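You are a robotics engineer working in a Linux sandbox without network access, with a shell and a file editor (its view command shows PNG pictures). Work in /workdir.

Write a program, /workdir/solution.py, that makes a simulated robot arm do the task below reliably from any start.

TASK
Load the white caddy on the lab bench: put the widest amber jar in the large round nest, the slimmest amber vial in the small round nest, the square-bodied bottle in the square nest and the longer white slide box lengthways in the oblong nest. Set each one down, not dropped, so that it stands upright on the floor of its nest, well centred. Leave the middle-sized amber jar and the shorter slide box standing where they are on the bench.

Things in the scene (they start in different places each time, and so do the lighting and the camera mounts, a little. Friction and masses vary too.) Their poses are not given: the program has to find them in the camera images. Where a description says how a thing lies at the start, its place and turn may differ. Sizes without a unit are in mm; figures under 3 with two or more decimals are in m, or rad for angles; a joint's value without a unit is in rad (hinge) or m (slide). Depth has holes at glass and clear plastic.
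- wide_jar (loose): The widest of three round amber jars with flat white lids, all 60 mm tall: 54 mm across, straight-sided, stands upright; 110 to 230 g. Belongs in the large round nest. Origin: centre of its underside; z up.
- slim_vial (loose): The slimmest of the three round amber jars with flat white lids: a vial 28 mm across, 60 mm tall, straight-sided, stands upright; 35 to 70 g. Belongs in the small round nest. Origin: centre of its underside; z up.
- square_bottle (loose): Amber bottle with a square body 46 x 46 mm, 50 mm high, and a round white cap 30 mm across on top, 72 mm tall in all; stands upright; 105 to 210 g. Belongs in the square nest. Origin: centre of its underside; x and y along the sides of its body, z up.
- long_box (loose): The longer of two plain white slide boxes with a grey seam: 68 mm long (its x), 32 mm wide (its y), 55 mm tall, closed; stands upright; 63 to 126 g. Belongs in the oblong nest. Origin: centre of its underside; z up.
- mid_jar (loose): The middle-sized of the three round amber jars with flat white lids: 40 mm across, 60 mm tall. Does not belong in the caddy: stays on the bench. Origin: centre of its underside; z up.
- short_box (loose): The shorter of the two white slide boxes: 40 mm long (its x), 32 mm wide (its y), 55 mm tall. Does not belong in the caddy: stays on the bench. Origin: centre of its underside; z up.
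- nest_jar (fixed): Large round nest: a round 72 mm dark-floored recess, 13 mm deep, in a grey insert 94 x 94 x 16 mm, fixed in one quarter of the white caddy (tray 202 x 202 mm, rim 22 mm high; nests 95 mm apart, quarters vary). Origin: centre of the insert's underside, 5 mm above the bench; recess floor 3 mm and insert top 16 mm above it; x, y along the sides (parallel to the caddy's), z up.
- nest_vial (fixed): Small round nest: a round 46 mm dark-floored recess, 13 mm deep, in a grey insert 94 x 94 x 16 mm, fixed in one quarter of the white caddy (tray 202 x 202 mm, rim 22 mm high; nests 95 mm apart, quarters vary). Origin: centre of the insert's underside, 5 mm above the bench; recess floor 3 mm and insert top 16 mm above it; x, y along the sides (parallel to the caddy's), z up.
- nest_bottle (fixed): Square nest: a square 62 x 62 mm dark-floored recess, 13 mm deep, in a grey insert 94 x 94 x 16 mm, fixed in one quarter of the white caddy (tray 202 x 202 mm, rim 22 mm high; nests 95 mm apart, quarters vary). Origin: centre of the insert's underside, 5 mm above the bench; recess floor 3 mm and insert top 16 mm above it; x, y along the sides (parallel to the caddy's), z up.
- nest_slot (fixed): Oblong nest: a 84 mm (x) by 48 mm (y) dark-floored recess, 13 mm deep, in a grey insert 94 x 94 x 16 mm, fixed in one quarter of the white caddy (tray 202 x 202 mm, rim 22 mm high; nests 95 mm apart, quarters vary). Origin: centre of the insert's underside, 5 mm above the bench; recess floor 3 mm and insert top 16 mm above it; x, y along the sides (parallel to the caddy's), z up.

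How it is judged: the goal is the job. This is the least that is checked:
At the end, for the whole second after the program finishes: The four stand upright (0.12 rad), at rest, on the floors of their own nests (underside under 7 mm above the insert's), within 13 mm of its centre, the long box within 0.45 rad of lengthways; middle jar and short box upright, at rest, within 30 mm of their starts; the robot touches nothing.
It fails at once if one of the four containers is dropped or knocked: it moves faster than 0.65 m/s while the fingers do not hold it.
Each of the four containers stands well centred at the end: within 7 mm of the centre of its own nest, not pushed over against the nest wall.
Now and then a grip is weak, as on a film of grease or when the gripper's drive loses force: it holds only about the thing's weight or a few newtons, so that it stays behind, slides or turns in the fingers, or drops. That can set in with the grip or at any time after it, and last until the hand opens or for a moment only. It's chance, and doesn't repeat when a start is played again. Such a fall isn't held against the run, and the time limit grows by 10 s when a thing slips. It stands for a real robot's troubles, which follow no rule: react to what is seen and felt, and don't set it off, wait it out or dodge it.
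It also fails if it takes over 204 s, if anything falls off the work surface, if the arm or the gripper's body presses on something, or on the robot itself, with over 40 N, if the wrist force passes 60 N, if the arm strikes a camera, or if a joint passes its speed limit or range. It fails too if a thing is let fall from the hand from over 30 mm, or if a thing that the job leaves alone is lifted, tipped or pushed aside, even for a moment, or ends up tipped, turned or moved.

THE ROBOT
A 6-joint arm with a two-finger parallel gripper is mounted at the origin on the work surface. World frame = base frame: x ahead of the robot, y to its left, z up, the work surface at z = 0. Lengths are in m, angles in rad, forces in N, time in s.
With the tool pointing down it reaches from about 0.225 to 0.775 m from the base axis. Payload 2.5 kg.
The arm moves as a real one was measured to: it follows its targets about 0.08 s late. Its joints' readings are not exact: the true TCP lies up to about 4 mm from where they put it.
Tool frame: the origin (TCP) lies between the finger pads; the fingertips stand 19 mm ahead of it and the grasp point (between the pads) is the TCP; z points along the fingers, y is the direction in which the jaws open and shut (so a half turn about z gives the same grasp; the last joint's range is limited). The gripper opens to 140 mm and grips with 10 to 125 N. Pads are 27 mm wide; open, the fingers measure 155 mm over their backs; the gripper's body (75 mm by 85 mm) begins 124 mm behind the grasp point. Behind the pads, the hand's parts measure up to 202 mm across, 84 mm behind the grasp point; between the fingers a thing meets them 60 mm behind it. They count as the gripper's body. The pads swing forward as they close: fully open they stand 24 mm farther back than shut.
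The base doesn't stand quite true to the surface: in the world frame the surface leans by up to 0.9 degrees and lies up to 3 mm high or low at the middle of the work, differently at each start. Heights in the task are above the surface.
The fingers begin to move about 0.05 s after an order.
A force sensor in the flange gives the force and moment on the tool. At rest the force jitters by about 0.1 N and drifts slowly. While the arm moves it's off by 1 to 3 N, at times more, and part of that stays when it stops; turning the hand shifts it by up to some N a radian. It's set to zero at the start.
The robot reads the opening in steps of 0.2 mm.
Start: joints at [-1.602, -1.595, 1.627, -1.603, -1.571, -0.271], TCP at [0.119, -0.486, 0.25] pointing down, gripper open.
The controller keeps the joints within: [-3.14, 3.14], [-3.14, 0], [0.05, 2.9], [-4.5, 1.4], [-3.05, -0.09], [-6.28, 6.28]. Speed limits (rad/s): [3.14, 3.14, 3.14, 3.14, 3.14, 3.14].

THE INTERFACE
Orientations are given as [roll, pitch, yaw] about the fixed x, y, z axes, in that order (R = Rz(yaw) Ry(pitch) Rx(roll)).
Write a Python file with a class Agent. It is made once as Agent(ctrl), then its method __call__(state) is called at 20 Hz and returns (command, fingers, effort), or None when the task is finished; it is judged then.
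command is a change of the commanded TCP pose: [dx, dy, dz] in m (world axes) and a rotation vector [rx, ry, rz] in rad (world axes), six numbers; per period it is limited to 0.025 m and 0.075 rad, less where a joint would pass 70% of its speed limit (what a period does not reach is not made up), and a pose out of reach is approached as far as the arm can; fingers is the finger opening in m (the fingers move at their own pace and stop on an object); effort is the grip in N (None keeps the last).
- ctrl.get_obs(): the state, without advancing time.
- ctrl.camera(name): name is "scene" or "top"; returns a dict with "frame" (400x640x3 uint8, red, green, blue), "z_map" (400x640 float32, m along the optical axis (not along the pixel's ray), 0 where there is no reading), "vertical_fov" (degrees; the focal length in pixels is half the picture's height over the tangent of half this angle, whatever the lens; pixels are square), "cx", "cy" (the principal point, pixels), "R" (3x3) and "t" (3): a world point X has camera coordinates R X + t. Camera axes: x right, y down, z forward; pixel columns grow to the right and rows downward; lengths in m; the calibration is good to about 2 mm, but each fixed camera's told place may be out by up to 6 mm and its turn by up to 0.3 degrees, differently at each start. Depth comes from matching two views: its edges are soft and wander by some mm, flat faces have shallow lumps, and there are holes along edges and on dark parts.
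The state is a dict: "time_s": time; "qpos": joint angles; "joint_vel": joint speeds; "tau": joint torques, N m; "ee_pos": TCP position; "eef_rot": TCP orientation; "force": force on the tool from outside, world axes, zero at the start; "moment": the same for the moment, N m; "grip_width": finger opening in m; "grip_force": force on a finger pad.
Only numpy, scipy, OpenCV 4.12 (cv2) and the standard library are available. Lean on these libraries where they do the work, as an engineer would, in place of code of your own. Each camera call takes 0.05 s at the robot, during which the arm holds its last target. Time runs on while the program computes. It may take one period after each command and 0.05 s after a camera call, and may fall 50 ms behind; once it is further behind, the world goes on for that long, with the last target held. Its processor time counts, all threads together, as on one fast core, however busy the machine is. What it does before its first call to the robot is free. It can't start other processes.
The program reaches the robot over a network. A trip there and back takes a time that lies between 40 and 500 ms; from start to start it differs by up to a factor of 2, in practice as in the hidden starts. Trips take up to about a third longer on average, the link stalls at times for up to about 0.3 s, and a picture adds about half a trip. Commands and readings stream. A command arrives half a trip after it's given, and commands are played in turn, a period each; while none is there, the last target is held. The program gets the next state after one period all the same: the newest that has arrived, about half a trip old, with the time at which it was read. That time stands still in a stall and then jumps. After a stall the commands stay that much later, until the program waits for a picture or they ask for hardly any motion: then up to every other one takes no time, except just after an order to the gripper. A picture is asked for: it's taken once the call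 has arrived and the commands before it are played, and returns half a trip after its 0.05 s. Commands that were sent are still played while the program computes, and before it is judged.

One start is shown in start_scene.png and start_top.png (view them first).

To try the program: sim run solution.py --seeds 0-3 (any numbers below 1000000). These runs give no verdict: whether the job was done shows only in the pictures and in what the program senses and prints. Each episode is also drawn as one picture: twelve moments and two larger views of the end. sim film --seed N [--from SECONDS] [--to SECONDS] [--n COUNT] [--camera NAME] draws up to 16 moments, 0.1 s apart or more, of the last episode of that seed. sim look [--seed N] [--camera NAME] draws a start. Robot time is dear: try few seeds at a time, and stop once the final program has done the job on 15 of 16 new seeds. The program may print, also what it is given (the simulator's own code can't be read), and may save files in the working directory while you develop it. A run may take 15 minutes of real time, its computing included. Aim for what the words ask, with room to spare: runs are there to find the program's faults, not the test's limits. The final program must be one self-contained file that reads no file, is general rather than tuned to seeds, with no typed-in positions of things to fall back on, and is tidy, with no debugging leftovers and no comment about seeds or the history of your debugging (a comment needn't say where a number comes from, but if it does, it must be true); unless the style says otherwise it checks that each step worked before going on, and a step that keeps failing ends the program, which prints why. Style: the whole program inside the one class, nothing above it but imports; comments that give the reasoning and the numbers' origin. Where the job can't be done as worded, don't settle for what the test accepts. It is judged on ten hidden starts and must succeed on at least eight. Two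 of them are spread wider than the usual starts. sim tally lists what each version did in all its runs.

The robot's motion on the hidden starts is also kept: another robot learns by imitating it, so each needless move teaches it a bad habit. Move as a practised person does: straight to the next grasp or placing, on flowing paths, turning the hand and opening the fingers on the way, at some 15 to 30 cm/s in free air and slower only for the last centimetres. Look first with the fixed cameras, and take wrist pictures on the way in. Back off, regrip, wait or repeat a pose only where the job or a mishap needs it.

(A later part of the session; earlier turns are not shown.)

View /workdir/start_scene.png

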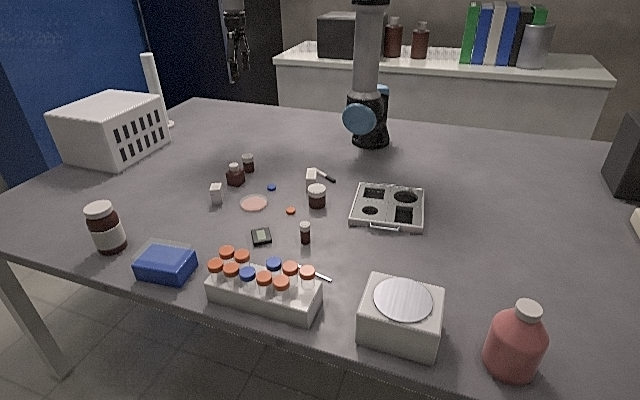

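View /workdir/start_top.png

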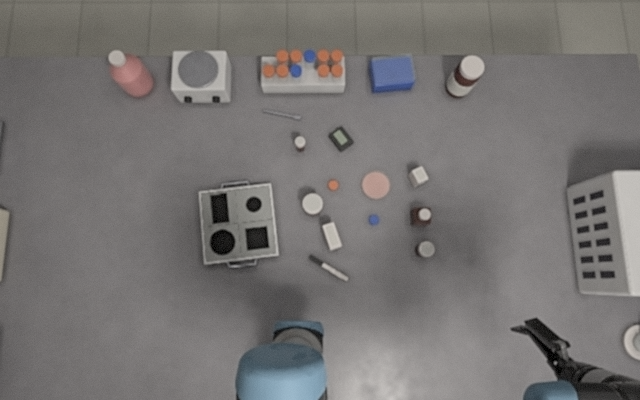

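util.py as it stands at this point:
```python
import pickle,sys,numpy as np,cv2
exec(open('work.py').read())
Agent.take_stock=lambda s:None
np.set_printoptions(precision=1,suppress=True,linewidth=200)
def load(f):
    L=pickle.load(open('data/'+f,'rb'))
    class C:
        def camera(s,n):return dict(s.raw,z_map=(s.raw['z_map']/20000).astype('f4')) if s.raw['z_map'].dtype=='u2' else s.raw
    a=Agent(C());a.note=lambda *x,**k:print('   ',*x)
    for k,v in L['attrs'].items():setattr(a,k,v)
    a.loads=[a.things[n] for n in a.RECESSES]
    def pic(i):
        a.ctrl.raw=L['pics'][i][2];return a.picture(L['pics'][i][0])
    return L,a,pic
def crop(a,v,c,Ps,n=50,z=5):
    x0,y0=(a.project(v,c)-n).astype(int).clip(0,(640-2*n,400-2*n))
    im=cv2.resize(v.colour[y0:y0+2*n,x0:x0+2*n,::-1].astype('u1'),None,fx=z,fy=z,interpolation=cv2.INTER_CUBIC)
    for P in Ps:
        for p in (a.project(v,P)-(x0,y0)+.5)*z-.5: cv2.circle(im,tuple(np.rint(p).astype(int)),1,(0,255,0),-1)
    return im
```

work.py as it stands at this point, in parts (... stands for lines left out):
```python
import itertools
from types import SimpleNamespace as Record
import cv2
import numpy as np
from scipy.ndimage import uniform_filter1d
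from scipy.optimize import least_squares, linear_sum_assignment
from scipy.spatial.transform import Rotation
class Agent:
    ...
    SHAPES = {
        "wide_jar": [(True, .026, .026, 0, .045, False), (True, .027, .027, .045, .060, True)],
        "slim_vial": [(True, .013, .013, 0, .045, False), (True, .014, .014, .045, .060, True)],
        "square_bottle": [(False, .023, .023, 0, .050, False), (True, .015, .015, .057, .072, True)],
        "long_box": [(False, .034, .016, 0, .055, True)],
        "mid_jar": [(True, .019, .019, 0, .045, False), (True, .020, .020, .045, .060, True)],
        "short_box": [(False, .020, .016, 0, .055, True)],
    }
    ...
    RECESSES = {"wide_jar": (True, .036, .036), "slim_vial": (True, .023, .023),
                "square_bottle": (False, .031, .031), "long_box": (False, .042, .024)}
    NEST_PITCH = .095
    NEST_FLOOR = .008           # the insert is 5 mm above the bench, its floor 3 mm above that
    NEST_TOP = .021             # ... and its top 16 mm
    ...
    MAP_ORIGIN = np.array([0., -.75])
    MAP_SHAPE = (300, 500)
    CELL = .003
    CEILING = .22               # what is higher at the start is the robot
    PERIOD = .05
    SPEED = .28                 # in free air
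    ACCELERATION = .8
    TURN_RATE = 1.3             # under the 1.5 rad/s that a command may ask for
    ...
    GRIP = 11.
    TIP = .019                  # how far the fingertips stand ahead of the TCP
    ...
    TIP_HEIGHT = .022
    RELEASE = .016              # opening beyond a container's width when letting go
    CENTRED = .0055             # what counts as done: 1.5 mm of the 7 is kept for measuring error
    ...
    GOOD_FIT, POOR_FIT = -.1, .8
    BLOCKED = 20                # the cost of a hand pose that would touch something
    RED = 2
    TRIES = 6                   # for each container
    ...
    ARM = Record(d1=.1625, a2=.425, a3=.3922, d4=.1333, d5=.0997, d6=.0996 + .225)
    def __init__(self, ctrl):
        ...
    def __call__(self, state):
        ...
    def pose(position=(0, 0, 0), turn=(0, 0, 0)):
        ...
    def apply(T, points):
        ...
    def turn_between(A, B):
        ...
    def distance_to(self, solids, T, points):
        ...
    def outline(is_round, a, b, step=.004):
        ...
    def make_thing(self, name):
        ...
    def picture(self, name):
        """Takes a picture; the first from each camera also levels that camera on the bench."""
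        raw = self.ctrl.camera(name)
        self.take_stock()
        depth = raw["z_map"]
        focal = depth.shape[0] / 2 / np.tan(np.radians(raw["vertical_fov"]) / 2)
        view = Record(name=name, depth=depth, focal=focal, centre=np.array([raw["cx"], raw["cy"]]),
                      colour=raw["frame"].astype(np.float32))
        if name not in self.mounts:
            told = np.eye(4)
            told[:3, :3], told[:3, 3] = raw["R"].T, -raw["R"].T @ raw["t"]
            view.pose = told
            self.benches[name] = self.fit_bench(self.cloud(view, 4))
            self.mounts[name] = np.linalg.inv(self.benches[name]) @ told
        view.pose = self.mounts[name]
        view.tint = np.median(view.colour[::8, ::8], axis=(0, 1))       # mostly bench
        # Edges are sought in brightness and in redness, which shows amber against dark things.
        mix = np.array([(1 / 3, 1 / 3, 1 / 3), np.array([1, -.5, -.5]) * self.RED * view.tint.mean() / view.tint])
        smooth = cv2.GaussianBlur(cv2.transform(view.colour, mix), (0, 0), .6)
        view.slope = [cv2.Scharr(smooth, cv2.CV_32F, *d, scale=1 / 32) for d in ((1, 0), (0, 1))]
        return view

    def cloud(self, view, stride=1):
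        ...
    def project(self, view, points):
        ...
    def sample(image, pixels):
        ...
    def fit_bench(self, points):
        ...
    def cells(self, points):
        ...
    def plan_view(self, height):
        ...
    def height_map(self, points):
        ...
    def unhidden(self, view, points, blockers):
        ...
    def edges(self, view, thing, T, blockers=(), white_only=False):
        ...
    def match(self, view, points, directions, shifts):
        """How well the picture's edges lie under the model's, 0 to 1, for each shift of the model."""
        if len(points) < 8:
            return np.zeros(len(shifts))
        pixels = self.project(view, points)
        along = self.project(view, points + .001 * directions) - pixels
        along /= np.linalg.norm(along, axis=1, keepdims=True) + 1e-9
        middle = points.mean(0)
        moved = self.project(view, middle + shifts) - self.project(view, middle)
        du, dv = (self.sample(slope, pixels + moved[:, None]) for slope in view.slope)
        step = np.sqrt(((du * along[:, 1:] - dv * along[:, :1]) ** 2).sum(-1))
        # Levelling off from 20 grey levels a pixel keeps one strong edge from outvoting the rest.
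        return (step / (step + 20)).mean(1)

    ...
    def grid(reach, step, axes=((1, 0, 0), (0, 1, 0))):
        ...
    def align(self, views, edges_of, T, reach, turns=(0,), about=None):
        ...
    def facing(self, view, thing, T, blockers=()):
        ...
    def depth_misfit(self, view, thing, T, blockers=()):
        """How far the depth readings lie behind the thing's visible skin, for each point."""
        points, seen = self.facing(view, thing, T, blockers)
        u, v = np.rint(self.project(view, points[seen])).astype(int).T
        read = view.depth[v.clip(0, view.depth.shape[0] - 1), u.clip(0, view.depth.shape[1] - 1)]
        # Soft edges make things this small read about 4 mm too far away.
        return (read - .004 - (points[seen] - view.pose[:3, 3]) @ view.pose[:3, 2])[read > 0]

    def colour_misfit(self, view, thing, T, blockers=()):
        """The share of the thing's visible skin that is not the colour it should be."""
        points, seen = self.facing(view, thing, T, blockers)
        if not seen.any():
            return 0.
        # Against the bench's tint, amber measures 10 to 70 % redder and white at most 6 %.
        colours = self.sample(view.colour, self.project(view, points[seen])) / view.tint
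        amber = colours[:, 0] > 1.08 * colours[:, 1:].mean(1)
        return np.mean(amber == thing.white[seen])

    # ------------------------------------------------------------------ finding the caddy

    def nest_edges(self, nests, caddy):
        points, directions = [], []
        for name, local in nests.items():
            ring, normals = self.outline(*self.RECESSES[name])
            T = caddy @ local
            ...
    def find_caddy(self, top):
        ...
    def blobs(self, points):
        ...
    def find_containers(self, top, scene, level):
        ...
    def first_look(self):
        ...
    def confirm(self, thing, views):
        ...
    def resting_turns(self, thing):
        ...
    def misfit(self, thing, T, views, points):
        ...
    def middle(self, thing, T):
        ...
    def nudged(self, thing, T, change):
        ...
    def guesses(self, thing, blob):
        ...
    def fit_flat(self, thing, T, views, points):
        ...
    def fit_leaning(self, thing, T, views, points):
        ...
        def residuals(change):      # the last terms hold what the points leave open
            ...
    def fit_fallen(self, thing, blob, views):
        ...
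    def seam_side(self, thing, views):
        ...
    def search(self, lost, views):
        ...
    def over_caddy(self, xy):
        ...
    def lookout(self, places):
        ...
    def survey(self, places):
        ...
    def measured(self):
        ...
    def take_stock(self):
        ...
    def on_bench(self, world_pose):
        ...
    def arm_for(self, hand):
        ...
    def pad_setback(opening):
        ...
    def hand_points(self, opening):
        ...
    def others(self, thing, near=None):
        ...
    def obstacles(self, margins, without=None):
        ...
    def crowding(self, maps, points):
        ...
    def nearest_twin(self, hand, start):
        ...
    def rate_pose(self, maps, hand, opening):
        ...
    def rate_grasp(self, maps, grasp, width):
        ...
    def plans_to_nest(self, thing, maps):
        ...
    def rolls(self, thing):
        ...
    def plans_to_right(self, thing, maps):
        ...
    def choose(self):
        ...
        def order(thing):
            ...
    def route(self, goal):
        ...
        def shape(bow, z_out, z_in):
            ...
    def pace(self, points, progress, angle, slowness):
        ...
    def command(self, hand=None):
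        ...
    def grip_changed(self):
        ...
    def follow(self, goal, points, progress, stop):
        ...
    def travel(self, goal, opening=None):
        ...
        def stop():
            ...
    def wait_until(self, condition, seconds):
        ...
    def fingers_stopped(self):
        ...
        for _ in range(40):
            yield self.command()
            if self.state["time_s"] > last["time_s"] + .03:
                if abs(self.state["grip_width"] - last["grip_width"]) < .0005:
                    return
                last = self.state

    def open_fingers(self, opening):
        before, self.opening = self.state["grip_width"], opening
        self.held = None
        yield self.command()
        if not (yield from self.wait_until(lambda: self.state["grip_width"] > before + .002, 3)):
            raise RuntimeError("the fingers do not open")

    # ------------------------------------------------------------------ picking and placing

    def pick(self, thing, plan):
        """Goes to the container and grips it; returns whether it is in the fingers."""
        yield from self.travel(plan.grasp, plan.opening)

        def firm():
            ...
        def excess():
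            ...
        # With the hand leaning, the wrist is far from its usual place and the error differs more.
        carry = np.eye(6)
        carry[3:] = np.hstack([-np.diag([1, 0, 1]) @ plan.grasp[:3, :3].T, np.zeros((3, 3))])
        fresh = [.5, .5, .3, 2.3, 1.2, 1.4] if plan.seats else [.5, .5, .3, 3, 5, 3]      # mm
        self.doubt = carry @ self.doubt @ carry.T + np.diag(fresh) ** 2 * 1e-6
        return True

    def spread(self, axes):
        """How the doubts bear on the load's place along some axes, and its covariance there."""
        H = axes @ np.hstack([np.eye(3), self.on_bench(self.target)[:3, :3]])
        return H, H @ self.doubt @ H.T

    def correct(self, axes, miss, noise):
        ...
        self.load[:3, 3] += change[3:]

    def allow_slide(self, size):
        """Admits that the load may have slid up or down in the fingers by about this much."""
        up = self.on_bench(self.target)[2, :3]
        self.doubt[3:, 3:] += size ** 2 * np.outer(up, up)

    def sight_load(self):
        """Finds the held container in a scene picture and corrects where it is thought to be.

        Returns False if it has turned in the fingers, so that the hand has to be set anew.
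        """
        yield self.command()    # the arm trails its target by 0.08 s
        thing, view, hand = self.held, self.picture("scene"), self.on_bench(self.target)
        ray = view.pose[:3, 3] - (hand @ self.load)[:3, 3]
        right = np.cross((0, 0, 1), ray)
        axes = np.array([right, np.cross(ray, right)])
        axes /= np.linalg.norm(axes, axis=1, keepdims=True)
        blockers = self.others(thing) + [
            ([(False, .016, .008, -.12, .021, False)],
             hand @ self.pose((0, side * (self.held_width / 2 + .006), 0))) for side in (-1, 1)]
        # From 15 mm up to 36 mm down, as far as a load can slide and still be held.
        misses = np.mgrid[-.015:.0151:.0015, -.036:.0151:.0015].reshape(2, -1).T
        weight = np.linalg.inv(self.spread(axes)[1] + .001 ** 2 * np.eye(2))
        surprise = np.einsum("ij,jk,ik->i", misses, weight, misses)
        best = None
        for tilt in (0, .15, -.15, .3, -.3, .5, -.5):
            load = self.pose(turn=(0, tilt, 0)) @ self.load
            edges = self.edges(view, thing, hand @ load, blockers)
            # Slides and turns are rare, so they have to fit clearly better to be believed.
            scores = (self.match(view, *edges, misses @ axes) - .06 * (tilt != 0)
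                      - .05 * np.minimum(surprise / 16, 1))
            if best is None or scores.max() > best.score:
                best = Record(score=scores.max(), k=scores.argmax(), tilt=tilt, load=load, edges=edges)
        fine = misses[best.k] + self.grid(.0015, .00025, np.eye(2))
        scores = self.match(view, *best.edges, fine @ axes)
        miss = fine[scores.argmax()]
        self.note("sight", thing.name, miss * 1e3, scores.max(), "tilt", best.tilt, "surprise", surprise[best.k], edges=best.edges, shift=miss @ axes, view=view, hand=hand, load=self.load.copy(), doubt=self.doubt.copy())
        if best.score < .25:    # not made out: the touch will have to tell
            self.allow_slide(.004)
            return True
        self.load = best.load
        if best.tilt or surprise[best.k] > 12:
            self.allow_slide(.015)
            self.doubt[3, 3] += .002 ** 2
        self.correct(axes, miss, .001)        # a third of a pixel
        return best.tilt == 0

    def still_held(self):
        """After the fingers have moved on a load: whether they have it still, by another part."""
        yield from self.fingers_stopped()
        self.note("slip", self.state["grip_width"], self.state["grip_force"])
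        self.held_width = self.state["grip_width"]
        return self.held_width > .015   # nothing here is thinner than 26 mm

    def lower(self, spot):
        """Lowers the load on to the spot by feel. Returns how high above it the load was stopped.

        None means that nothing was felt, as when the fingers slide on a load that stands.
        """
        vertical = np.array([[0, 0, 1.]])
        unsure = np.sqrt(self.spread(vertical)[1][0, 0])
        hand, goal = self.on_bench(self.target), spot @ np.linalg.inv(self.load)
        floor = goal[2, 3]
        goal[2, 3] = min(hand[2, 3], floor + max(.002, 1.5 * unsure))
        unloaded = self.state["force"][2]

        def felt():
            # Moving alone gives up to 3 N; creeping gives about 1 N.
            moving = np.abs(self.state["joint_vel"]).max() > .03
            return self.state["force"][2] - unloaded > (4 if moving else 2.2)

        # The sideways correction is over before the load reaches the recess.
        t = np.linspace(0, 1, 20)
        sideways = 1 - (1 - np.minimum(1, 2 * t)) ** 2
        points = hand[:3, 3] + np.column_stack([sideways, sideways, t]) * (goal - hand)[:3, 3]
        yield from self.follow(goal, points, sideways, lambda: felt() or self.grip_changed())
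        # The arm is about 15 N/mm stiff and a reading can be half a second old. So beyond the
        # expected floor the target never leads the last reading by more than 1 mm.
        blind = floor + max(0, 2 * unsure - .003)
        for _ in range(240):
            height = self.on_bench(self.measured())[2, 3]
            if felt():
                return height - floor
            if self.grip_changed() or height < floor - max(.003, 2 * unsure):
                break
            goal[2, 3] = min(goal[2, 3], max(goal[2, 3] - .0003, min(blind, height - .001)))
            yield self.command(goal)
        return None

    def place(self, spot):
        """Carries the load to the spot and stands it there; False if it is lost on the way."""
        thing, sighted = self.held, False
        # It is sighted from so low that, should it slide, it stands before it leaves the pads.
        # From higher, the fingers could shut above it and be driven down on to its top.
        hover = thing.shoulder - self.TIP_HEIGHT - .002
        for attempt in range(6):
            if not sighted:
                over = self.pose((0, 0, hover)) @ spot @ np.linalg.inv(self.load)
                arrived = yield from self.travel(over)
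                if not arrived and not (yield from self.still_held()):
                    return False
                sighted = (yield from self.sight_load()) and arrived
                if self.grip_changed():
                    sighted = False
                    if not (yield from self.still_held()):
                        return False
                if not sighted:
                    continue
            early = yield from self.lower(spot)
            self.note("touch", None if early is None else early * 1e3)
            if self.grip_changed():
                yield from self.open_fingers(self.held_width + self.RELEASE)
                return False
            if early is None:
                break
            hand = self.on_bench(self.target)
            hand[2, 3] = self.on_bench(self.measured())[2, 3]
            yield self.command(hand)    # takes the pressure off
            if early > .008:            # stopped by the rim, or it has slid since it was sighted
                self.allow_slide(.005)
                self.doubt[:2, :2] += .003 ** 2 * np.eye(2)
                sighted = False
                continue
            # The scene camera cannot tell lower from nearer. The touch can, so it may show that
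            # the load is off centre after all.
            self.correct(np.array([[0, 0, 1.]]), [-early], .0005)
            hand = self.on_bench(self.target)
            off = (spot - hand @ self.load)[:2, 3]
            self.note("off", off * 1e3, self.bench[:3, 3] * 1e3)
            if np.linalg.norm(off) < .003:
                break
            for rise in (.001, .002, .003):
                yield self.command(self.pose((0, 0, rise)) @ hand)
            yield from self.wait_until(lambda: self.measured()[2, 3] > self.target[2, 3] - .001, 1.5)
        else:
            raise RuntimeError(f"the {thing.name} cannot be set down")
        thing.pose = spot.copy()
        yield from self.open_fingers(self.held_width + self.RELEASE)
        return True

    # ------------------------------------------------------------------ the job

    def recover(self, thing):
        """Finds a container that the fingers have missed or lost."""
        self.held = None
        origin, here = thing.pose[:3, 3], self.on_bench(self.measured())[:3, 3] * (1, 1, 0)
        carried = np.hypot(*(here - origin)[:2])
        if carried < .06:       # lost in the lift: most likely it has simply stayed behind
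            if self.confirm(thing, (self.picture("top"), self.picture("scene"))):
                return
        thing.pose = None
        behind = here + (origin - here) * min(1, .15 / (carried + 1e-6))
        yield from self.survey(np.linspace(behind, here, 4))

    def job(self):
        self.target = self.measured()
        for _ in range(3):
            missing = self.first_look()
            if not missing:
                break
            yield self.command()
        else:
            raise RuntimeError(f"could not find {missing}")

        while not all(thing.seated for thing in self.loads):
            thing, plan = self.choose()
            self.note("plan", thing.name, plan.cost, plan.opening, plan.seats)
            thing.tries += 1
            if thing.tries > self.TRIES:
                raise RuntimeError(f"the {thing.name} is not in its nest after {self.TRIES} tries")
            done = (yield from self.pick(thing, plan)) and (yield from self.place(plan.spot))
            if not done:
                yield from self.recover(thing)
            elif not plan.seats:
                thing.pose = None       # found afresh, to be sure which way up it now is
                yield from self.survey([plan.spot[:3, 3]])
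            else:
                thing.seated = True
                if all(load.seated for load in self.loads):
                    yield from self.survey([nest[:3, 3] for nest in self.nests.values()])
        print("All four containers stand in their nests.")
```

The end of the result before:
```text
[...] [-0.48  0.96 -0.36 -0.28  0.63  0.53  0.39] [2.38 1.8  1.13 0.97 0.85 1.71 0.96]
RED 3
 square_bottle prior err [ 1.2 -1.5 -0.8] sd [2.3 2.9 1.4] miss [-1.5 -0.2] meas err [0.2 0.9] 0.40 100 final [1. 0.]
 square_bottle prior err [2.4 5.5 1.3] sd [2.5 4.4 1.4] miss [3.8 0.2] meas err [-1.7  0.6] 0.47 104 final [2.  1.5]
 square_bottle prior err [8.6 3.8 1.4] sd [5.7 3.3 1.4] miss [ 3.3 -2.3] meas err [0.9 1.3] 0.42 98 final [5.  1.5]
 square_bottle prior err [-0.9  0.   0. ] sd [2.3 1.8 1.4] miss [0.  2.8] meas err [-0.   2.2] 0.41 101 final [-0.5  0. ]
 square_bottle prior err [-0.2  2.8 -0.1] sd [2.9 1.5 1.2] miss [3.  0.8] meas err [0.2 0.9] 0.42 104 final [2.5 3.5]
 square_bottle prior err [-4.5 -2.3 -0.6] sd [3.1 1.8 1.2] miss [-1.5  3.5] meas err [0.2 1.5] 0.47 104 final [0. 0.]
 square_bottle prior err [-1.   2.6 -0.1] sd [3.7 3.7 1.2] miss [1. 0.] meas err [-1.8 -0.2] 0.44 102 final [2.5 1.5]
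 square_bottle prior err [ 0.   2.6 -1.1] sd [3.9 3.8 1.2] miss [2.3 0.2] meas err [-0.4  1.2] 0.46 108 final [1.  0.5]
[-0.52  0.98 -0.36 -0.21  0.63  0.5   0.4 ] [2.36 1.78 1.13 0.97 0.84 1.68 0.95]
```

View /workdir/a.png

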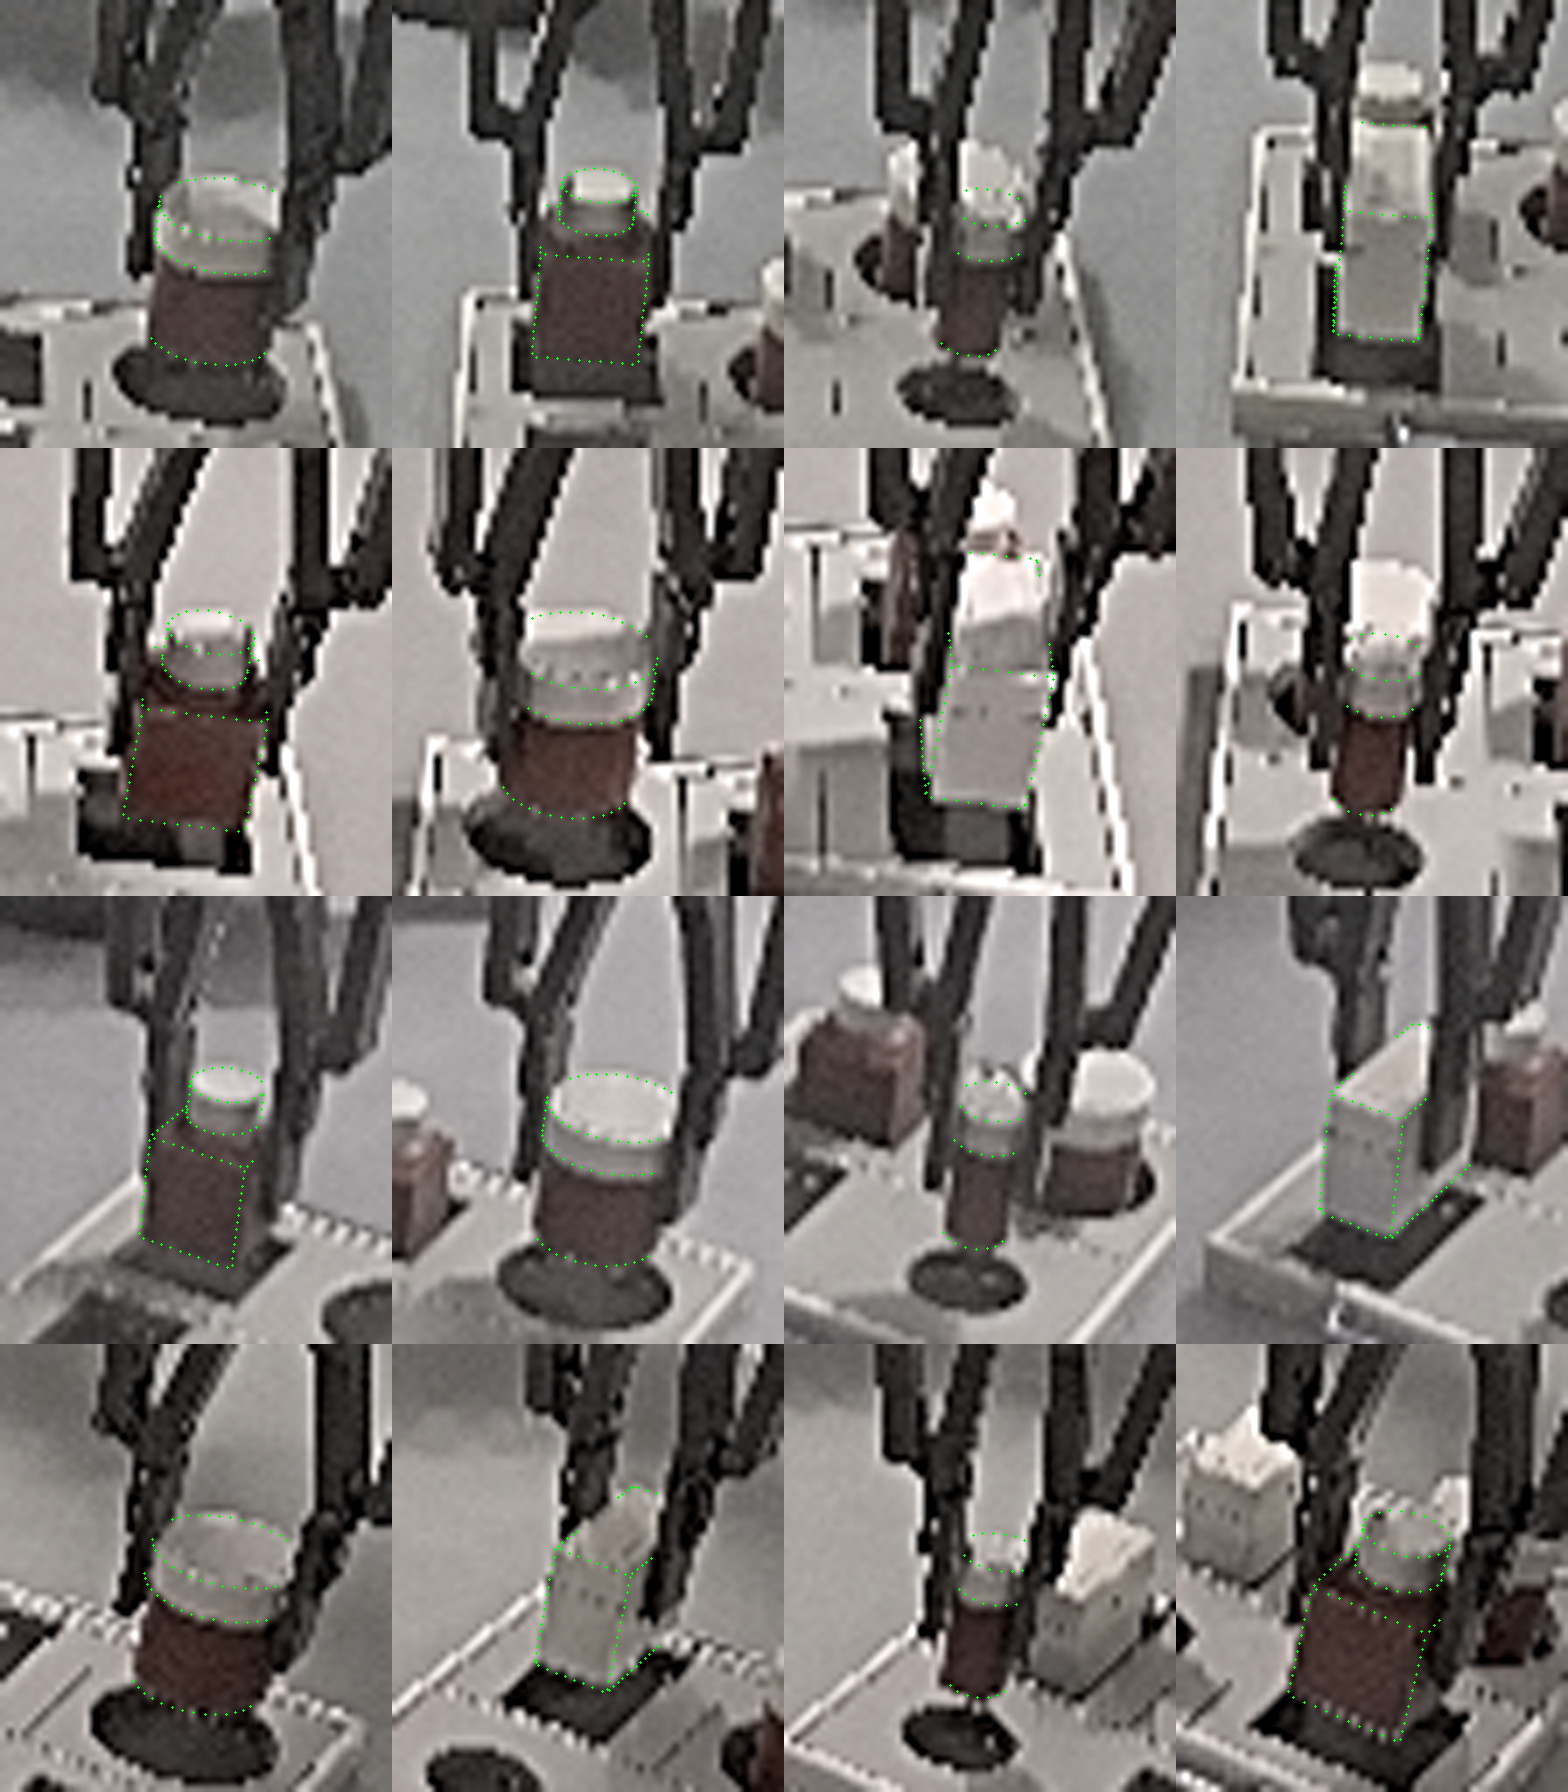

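```bash
cd /workdir; python3 - <<'E'
s=open('work.py').read()
def rep(a,b):
    global s
    assert a in s,a
    s=s.replace(a,b)
rep("    RED = 2\n","")
rep('''        mix = np.array([(1 / 3, 1 / 3, 1 / 3), np.array([1, -.5, -.5]) * self.RED * view.tint.mean() / view.tint])
''','''        mix = np.array([np.ones(3) / 3, (3, -1.5, -1.5) / view.tint * view.tint.mean()])
''')
rep('''        if len(points) < 8:
''','''        if len(points) < 15:    # so few would fit anywhere
''')
open('work.py','w').write(s)
E
cat > t9.py <<'E'
from util import *
def run(a,th,v,k,load0):
    hand=k['hand'];T=hand@load0;ray=v.pose[:3,3]-T[:3,3];r=np.cross((0,0,1),ray);ax=np.array([r,np.cross(ray,r)]);ax/=np.linalg.norm(ax,axis=1,keepdims=True)
    bl=[([(False,.016,.008,-.12,.021,False)],hand@a.pose((0,sd*(th.half[1]+.006),0))) for sd in(-1,1)]
    M=np.mgrid[-.015:.0151:.0015, -.036:.0151:.0015].reshape(2,-1).T
    H=ax@np.hstack([np.eye(3),hand[:3,:3]]);W=np.linalg.inv(H@k['doubt']@H.T+1e-6*np.eye(2));su=np.einsum('ij,jk,ik->i',M,W,M)
    out=[]
    for tilt in (0,.15,-.15,.3,-.3,.5,-.5):
        e=a.edges(v,th,hand@a.pose(turn=(0,tilt,0))@load0,bl);out.append(a.match(v,*e,M@ax))
    out=np.array(out);b=(out[0]-.05*np.minimum(su/16,1)).argmax();far=np.linalg.norm(M-M[b],axis=1)>.005
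    return out[0][b],out[0][far].max(),out[1:3].max(),out[3:].max(),len(e[0])
for f in sys.argv[1:]:
    L,a,pic=load(f)
    for t,x,k in L['notes']:
        if x[0]!='sight':continue
        th=a.things[x[1]];v=pic(k['view']);r=run(a,th,v,k,k['load']);r2=run(a,th,v,k,a.pose(turn=(0,.3,0))@k['load'])
        print('%14s nominal %.2f margins: far %.2f  tilt.15 %.2f  big %.2f n%d | if turned .3, gain %.2f'%(x[1],r[0],r[0]-r[1],r[0]-r[2],r[0]-r[3],r[4],r2[3]-r2[0]))
E
python3 t9.py log_19753471.pkl log_19763106.pkl log_19745561.pkl log_19752471.pkl log_18488899.pkl log_18460566.pkl log_18513193.pkl log_18458655.pkl | sort
```

```text
      long_box nominal 0.45 margins: far 0.08  tilt.15 0.00  big 0.04 n62 | if turned .3, gain 0.05
      long_box nominal 0.46 margins: far 0.07  tilt.15 0.02  big 0.05 n74 | if turned .3, gain 0.06
      long_box nominal 0.48 margins: far 0.10  tilt.15 0.05  big 0.10 n63 | if turned .3, gain 0.11
      long_box nominal 0.52 margins: far 0.05  tilt.15 0.02  big -0.00 n60 | if turned .3, gain 0.02
      long_box nominal 0.55 margins: far 0.06  tilt.15 0.02  big 0.02 n60 | if turned .3, gain 0.02
      long_box nominal 0.56 margins: far 0.08  tilt.15 0.02  big 0.02 n58 | if turned .3, gain 0.05
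      long_box nominal 0.62 margins: far 0.09  tilt.15 0.03  big 0.04 n63 | if turned .3, gain 0.04
      long_box nominal 0.64 margins: far 0.08  tilt.15 0.02  big -0.00 n61 | if turned .3, gain 0.03
      wide_jar nominal 0.43 margins: far 0.08  tilt.15 0.03  big 0.06 n61 | if turned .3, gain 0.12
      wide_jar nominal 0.45 margins: far 0.06  tilt.15 -0.01  big -0.01 n64 | if turned .3, gain 0.09
      wide_jar nominal 0.46 margins: far 0.01  tilt.15 -0.01  big -0.00 n61 | if turned .3, gain 0.00
      wide_jar nominal 0.47 margins: far 0.04  tilt.15 0.01  big -0.00 n61 | if turned .3, gain 0.04
      wide_jar nominal 0.48 margins: far 0.06  tilt.15 0.01  big -0.05 n63 | if turned .3, gain 0.05
      wide_jar nominal 0.51 margins: far 0.05  tilt.15 0.03  big 0.04 n64 | if turned .3, gain 0.04
      wide_jar nominal 0.51 margins: far 0.07  tilt.15 0.01  big 0.06 n63 | if turned .3, gain 0.11
      wide_jar nominal 0.54 margins: far 0.07  tilt.15 0.05  big 0.06 n59 | if turned .3, gain 0.07
     slim_vial nominal 0.46 margins: far 0.07  tilt.15 0.03  big -0.04 n26 | if turned .3, gain 0.01
     slim_vial nominal 0.47 margins: far 0.06  tilt.15 -0.01  big -0.00 n28 | if turned .3, gain 0.06
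     slim_vial nominal 0.48 margins: far 0.03  tilt.15 -0.00  big -0.01 n25 | if turned .3, gain 0.03
     slim_vial nominal 0.50 margins: far 0.07  tilt.15 0.01  big -0.03 n27 | if turned .3, gain 0.04
     slim_vial nominal 0.51 margins: far 0.06  tilt.15 0.05  big 0.08 n26 | if turned .3, gain 0.08
     slim_vial nominal 0.53 margins: far 0.06  tilt.15 0.02  big 0.02 n26 | if turned .3, gain 0.03
     slim_vial nominal 0.58 margins: far 0.08  tilt.15 0.01  big 0.07 n27 | if turned .3, gain 0.09
     slim_vial nominal 0.60 margins: far 0.09  tilt.15 0.04  big 0.08 n27 | if turned .3, gain 0.12
 square_bottle nominal 0.40 margins: far 0.01  tilt.15 0.00  big 0.01 n91 | if turned .3, gain 0.04
 square_bottle nominal 0.40 margins: far 0.03  tilt.15 -0.00  big 0.02 n93 | if turned .3, gain 0.04
 square_bottle nominal 0.41 margins: far 0.02  tilt.15 -0.01  big 0.00 n94 | if turned .3, gain 0.03
 square_bottle nominal 0.42 margins: far 0.02  tilt.15 0.01  big 0.06 n89 | if turned .3, gain 0.06
 square_bottle nominal 0.43 margins: far 0.02  tilt.15 -0.01  big 0.01 n94 | if turned .3, gain 0.02
 square_bottle nominal 0.43 margins: far 0.04  tilt.15 0.01  big 0.04 n93 | if turned .3, gain 0.08
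 square_bottle nominal 0.46 margins: far 0.08  tilt.15 0.02  big 0.03 n96 | if turned .3, gain 0.03
 square_bottle nominal 0.47 margins: far 0.03  tilt.15 -0.01  big -0.01 n89 | if turned .3, gain 0.02
 square_bottle nominal 0.47 margins: far 0.06  tilt.15 0.01  big 0.01 n93 | if turned .3, gain 0.01
```

```bash
cd /workdir; python3 - <<'E'
s=open('work.py').read()
def rep(a,b):
    global s
    assert a in s,a
    s=s.replace(a,b)
def between(a,b,new):
    global s
    i=s.index(a);j=s.index(b,i);s=s[:i]+new+s[j:]
between("    def colour_misfit(","    # ------------------------------------------------------------------ finding the caddy",'''    def colour_misfit(self, view, thing, T, blockers=(), shifts=None):
        """The share of the thing's visible skin that is the wrong colour; or that for each shift."""
        points, seen = self.facing(view, thing, T, blockers)
        if not seen.any():
            return 0.
        points = points[seen] if shifts is None else points[seen] + shifts[:, None]
        # Against the bench's tint, amber is mostly 10 to 70 % redder, and white at most 6 %.
        colours = self.sample(view.colour, self.project(view, points)) / view.tint
        amber = colours[..., 0] > 1.08 * colours[..., 1:].mean(-1)
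        return np.mean(amber == thing.white[seen], axis=-1)

''')
between("    def sight_load(","    def still_held(",'''    def sight_load(self):
        """Finds the held container in a scene picture and corrects where it is thought to be."""
        yield self.command()    # the arm trails its target by 0.08 s
        thing, view = self.held, self.picture("scene")
        hand = self.on_bench(self.target)
        T = hand @ self.load
        ray = view.pose[:3, 3] - T[:3, 3]
        right = np.cross((0, 0, 1), ray)
        axes = np.array([right, np.cross(ray, right)])      # across and up the picture
        axes /= np.linalg.norm(axes, axis=1, keepdims=True)
        finger = [(False, .016, .008, -.12, self.TIP + .002, False)]    # with 2 mm to spare
        blockers = self.others(thing) + [
            (finger, hand @ self.pose((0, side * (self.held_width / 2 + .006), 0))) for side in (-1, 1)]
        edges = self.edges(view, thing, T, blockers)
        # The search goes 36 mm down, as far as a load can slide and still be held. Slides are
        # rare, so what is surprising has to fit clearly better to be believed.
        misses = np.mgrid[-.015:.0151:.0015, -.036:.0151:.0015].reshape(2, -1).T
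        weight = np.linalg.inv(self.spread(axes)[1] + self.SIGHT_NOISE ** 2 * np.eye(2))
        surprise = np.einsum("ij,jk,ik->i", misses, weight, misses)
        k = np.argmax(self.match(view, *edges, misses @ axes) - .05 * np.minimum(surprise / 16, 1)
                      - .3 * self.colour_misfit(view, thing, T, blockers, misses @ axes))
        fine = misses[k] + self.grid(.0015, .00025, np.eye(2))
        scores = self.match(view, *edges, fine @ axes)
        # Compared with where they then stood, loads were sighted 0.6 mm high on average.
        miss = fine[scores.argmax()] - (0, .0006)
        self.note("sight", thing.name, miss * 1e3, scores.max(), "surprise", surprise[k], edges=edges, shift=miss @ axes, view=view, hand=hand, load=self.load.copy(), doubt=self.doubt.copy())
        if scores.max() < .25:  # true fits score 0.4 or more; the touch will have to tell
            self.allow_slide(.004)
            return
        if surprise[k] > 12:    # three and a half standard deviations
            self.allow_slide(.015)
        self.correct(axes, miss, self.SIGHT_NOISE)

''')
rep("    RELEASE =","    SIGHT_NOISE = .001          # of a sighted load's place: a third of a pixel\n    RELEASE =")
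between("    def place(","    # ------------------------------------------------------------------ the job",'''    def carry(self, plan):
        """Brings the load over its spot and, if that is a nest, sights it; False if it is lost."""
        # It stops so low that, should the load slide, it stands before it leaves the pads. From
        # higher, the fingers could shut above it and be driven down on to its top.
        hover = self.pose((0, 0, self.held.shoulder - self.TIP_HEIGHT - .002))
        for _ in range(4):
            arrived = yield from self.travel(hover @ plan.spot @ np.linalg.inv(self.load))
            if arrived and plan.seats:
                yield from self.sight_load()
            if arrived and not self.grip_changed():
                return True
            yield from self.fingers_stopped()
            self.note("slip", self.state["grip_width"], self.state["grip_force"])
            self.held_width = self.state["grip_width"]
            if self.held_width < .015:      # nothing here is thinner than 26 mm
                return False
            yield from self.sight_load()    # still held, by another part: see how it hangs
        raise RuntimeError(f"the {self.held.name} keeps shifting in the fingers")

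    def place(self, plan):
        """Takes the load to its spot and stands it there; False if it is lost on the way."""
        thing = self.held
        if not (yield from self.carry(plan)):
            return False
        for retries_left in (2, 1, 0):
            early = yield from self.lower(plan.spot)
            self.note("touch", None if early is None else early * 1e3)
            if early is None:
                break
            hand = self.on_bench(self.target)
            hand[2, 3] = self.on_bench(self.measured())[2, 3]
            yield self.command(hand)    # takes the pressure off
            # After the last try it is let go where it rests; the last look will judge it.
            if not retries_left or not plan.seats:
                break
            if early > .008:            # stopped by the rim, or it has slid since it was sighted
                self.allow_slide(.005)
                self.doubt[:2, :2] += .003 ** 2 * np.eye(2)
                if not (yield from self.carry(plan)):
                    return False
                continue
            # The scene camera cannot tell lower from nearer. The touch can, so it may show that
            # the load is off centre after all.
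            self.correct(np.array([[0, 0, 1.]]), [-early], .0005)
            hand = self.on_bench(self.target)
            off = (plan.spot - hand @ self.load)[:2, 3]
            self.note("off", off * 1e3, self.bench[:3, 3] * 1e3)
            if np.linalg.norm(off) < .003:
                break
            for rise in (.001, .002, .003):
                yield self.command(self.pose((0, 0, rise)) @ hand)
            yield from self.wait_until(lambda: self.measured()[2, 3] > self.target[2, 3] - .001, 1.5)
        lost = self.grip_changed()
        thing.pose = plan.spot.copy()
        yield from self.let_go()
        return not lost

''')
between("    def still_held(","    def lower(","")
between("    def open_fingers(","    # ------------------------------------------------------------------ picking","")
rep('''    def spread(self''','''    def let_go(self):
        """Opens the fingers a little, and waits until they are seen to be off the load."""
        width = 2 * max(self.held.half) if self.grip_changed() else self.held_width
        self.held, self.opening = None, width + self.RELEASE
        if not (yield from self.wait_until(lambda: self.state["grip_width"] > width + .002, 3)):
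            raise RuntimeError("the fingers do not open")

    def spread(self''')
rep("self.place(plan.spot)","self.place(plan)")
rep('''        if carried < .06:       # lost in the lift: most likely it has simply stayed behind''','''        if carried < .06:       # hardly carried: most likely it simply stands where it stood''')
open('work.py','w').write(s)
t=open('t9.py').read()
t=t.replace("for tilt in (0,.15,-.15,.3,-.3,.5,-.5):","for tilt in (0,):").replace("out.append(a.match(v,*e,M@ax))","out.append(a.match(v,*e,M@ax)-.3*a.colour_misfit(v,th,T,bl,M@ax))")
t=t.replace("out[1:3].max(),out[3:].max(),len(e[0])","M[b]*1e3").replace(">.005",">.007")
t=t[:t.index("        th=a.things[x[1]]")]+'''        th=a.things[x[1]];v=pic(k['view']);r=run(a,th,v,k,k['load']);o=[run(a,th,v,k,a.pose((0,0,-d))@k['load'])[2] for d in (.008,.014,.025)]
        print('%14s nominal %.2f margin %.2f'%(x[1],r[0],r[0]-r[1]),r[2],x[2],*[q-r[2] for q in o])
'''
open('t9.py','w').write(t)
E
python3 t9.py log_19753471.pkl log_19763106.pkl log_19745561.pkl log_19752471.pkl log_18488899.pkl log_18460566.pkl log_18513193.pkl log_18458655.pkl | sort
```

```text
      long_box nominal 0.45 margin 0.10 [3.  1.5] [2.8 0.5] [ 0. -6.] [  0. -12.] [  1.5 -21. ]
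      long_box nominal 0.46 margin 0.10 [3.  1.5] [3.  1.5] [ 0. -6.] [  1.5 -12. ] [  1.5 -21. ]
      long_box nominal 0.48 margin 0.10 [1.5 1.5] [1.8 1.3] [ 0. -6.] [  0. -12.] [  0. -21.]
      long_box nominal 0.51 margin 0.07 [1.5 3. ] [1.3 2.5] [ 0. -6.] [  0. -12.] [  0. -21.]
      long_box nominal 0.55 margin 0.12 [3.  1.5] [3. 2.] [-1.5 -6. ] [  0.  -10.5] [  0. -21.]
      long_box nominal 0.56 margin 0.09 [0. 3.] [-0.5  3. ] [ 0. -6.] [  0.  -10.5] [  0.  -19.5]
      long_box nominal 0.62 margin 0.10 [-1.5 -1.5] [-1.5 -0.7] [ 0.  -4.5] [  0.  -10.5] [  0.  -19.5]
      long_box nominal 0.64 margin 0.09 [ 1.5 -1.5] [ 1.3 -1.2] [ 0. -3.] [  0.  -10.5] [  0. -18.]
      wide_jar nominal 0.43 margin 0.11 [ 0.  -1.5] [ 0.  -0.5] [ 0. -6.] [  0. -12.] [  0. -21.]
      wide_jar nominal 0.45 margin 0.10 [0.  1.5] [-1.7  1. ] [ 0. -6.] [  0. -12.] [  0. -21.]
      wide_jar nominal 0.46 margin 0.13 [-1.5  0. ] [-1.5  1.5] [ 0. -6.] [  0. -12.] [  0. -21.]
      wide_jar nominal 0.47 margin 0.06 [ 0.  -1.5] [ 0.8 -1.2] [ 1.5 -6. ] [  0. -12.] [  0.  -22.5]
      wide_jar nominal 0.48 margin 0.11 [0. 0.] [ 0.  -0.2] [ 0. -6.] [  0. -12.] [  0.  -22.5]
      wide_jar nominal 0.51 margin 0.09 [0. 0.] [0.5 0.8] [ 0. -6.] [  0. -12.] [  1.5 -21. ]
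      wide_jar nominal 0.51 margin 0.12 [ 1.5 -1.5] [ 3.3 -2.5] [ 0. -6.] [  0. -12.] [  0.  -22.5]
      wide_jar nominal 0.54 margin 0.15 [4.5 0. ] [4.  0.5] [ 0. -6.] [  0.  -10.5] [  0. -21.]
     slim_vial nominal 0.46 margin 0.13 [0. 0.] [-0.2 -0.7] [ 0.  -7.5] [  0. -12.] [  1.5 -21. ]
     slim_vial nominal 0.46 margin 0.14 [0.  1.5] [0.2 1.8] [ 0. -6.] [  0. -12.] [  0. -21.]
     slim_vial nominal 0.48 margin 0.15 [0.  1.5] [0.  1.5] [ 0. -6.] [  0.  -10.5] [  0.  -19.5]
     slim_vial nominal 0.50 margin 0.16 [3. 3.] [3.  3.3] [ 0. -6.] [  0. -12.] [  0. -21.]
     slim_vial nominal 0.50 margin 0.19 [ 0. -3.] [-0.2 -2.2] [ 0. -6.] [  0. -12.] [  0. -21.]
     slim_vial nominal 0.53 margin 0.15 [-1.5  1.5] [0.2 1.3] [ 1.5 -7.5] [  0. -12.] [  0. -21.]
     slim_vial nominal 0.58 margin 0.14 [1.5 3. ] [1.5 3.5] [ 1.5 -6. ] [  1.5 -12. ] [  1.5 -21. ]
     slim_vial nominal 0.60 margin 0.17 [0.  1.5] [0.2 1.5] [ 0.  -7.5] [  0. -12.] [  1.5 -22.5]
 square_bottle nominal 0.39 margin 0.02 [-1.5  0. ] [-1.7 -0.2] [ 0. -6.] [  0.  -13.5] [  0.  -22.5]
 square_bottle nominal 0.39 margin 0.02 [3.  1.5] [-1.   3.5] [-3.  -4.5] [-4.5 -4.5] [  0. -21.]
 square_bottle nominal 0.39 margin 0.06 [1.5 1.5] [2.  2.8] [ 1.5 -4.5] [ 1.5 -9. ] [  1.5 -19.5]
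 square_bottle nominal 0.39 margin 0.07 [0.  1.5] [0.  0.5] [ 0. -6.] [  0. -12.] [  0. -21.]
 square_bottle nominal 0.41 margin 0.03 [1.5 4.5] [0.2 3.8] [ 0. -6.] [-3. -6.] [  0. -21.]
 square_bottle nominal 0.41 margin 0.08 [ 3. -3.] [ 1.8 -2.5] [ 0. -6.] [  0. -12.] [  0. -21.]
 square_bottle nominal 0.43 margin 0.09 [1.5 0. ] [2.3 1.3] [ 1.5 -6. ] [  1.5 -12. ] [  0. -21.]
 square_bottle nominal 0.44 margin 0.05 [-1.5  3. ] [-2.   4.3] [ 0. -6.] [  0.  -10.5] [  0. -21.]
 square_bottle nominal 0.46 margin 0.10 [3. 0.] [4.2 0. ] [ 0. -6.] [  0. -12.] [  0. -21.]
```

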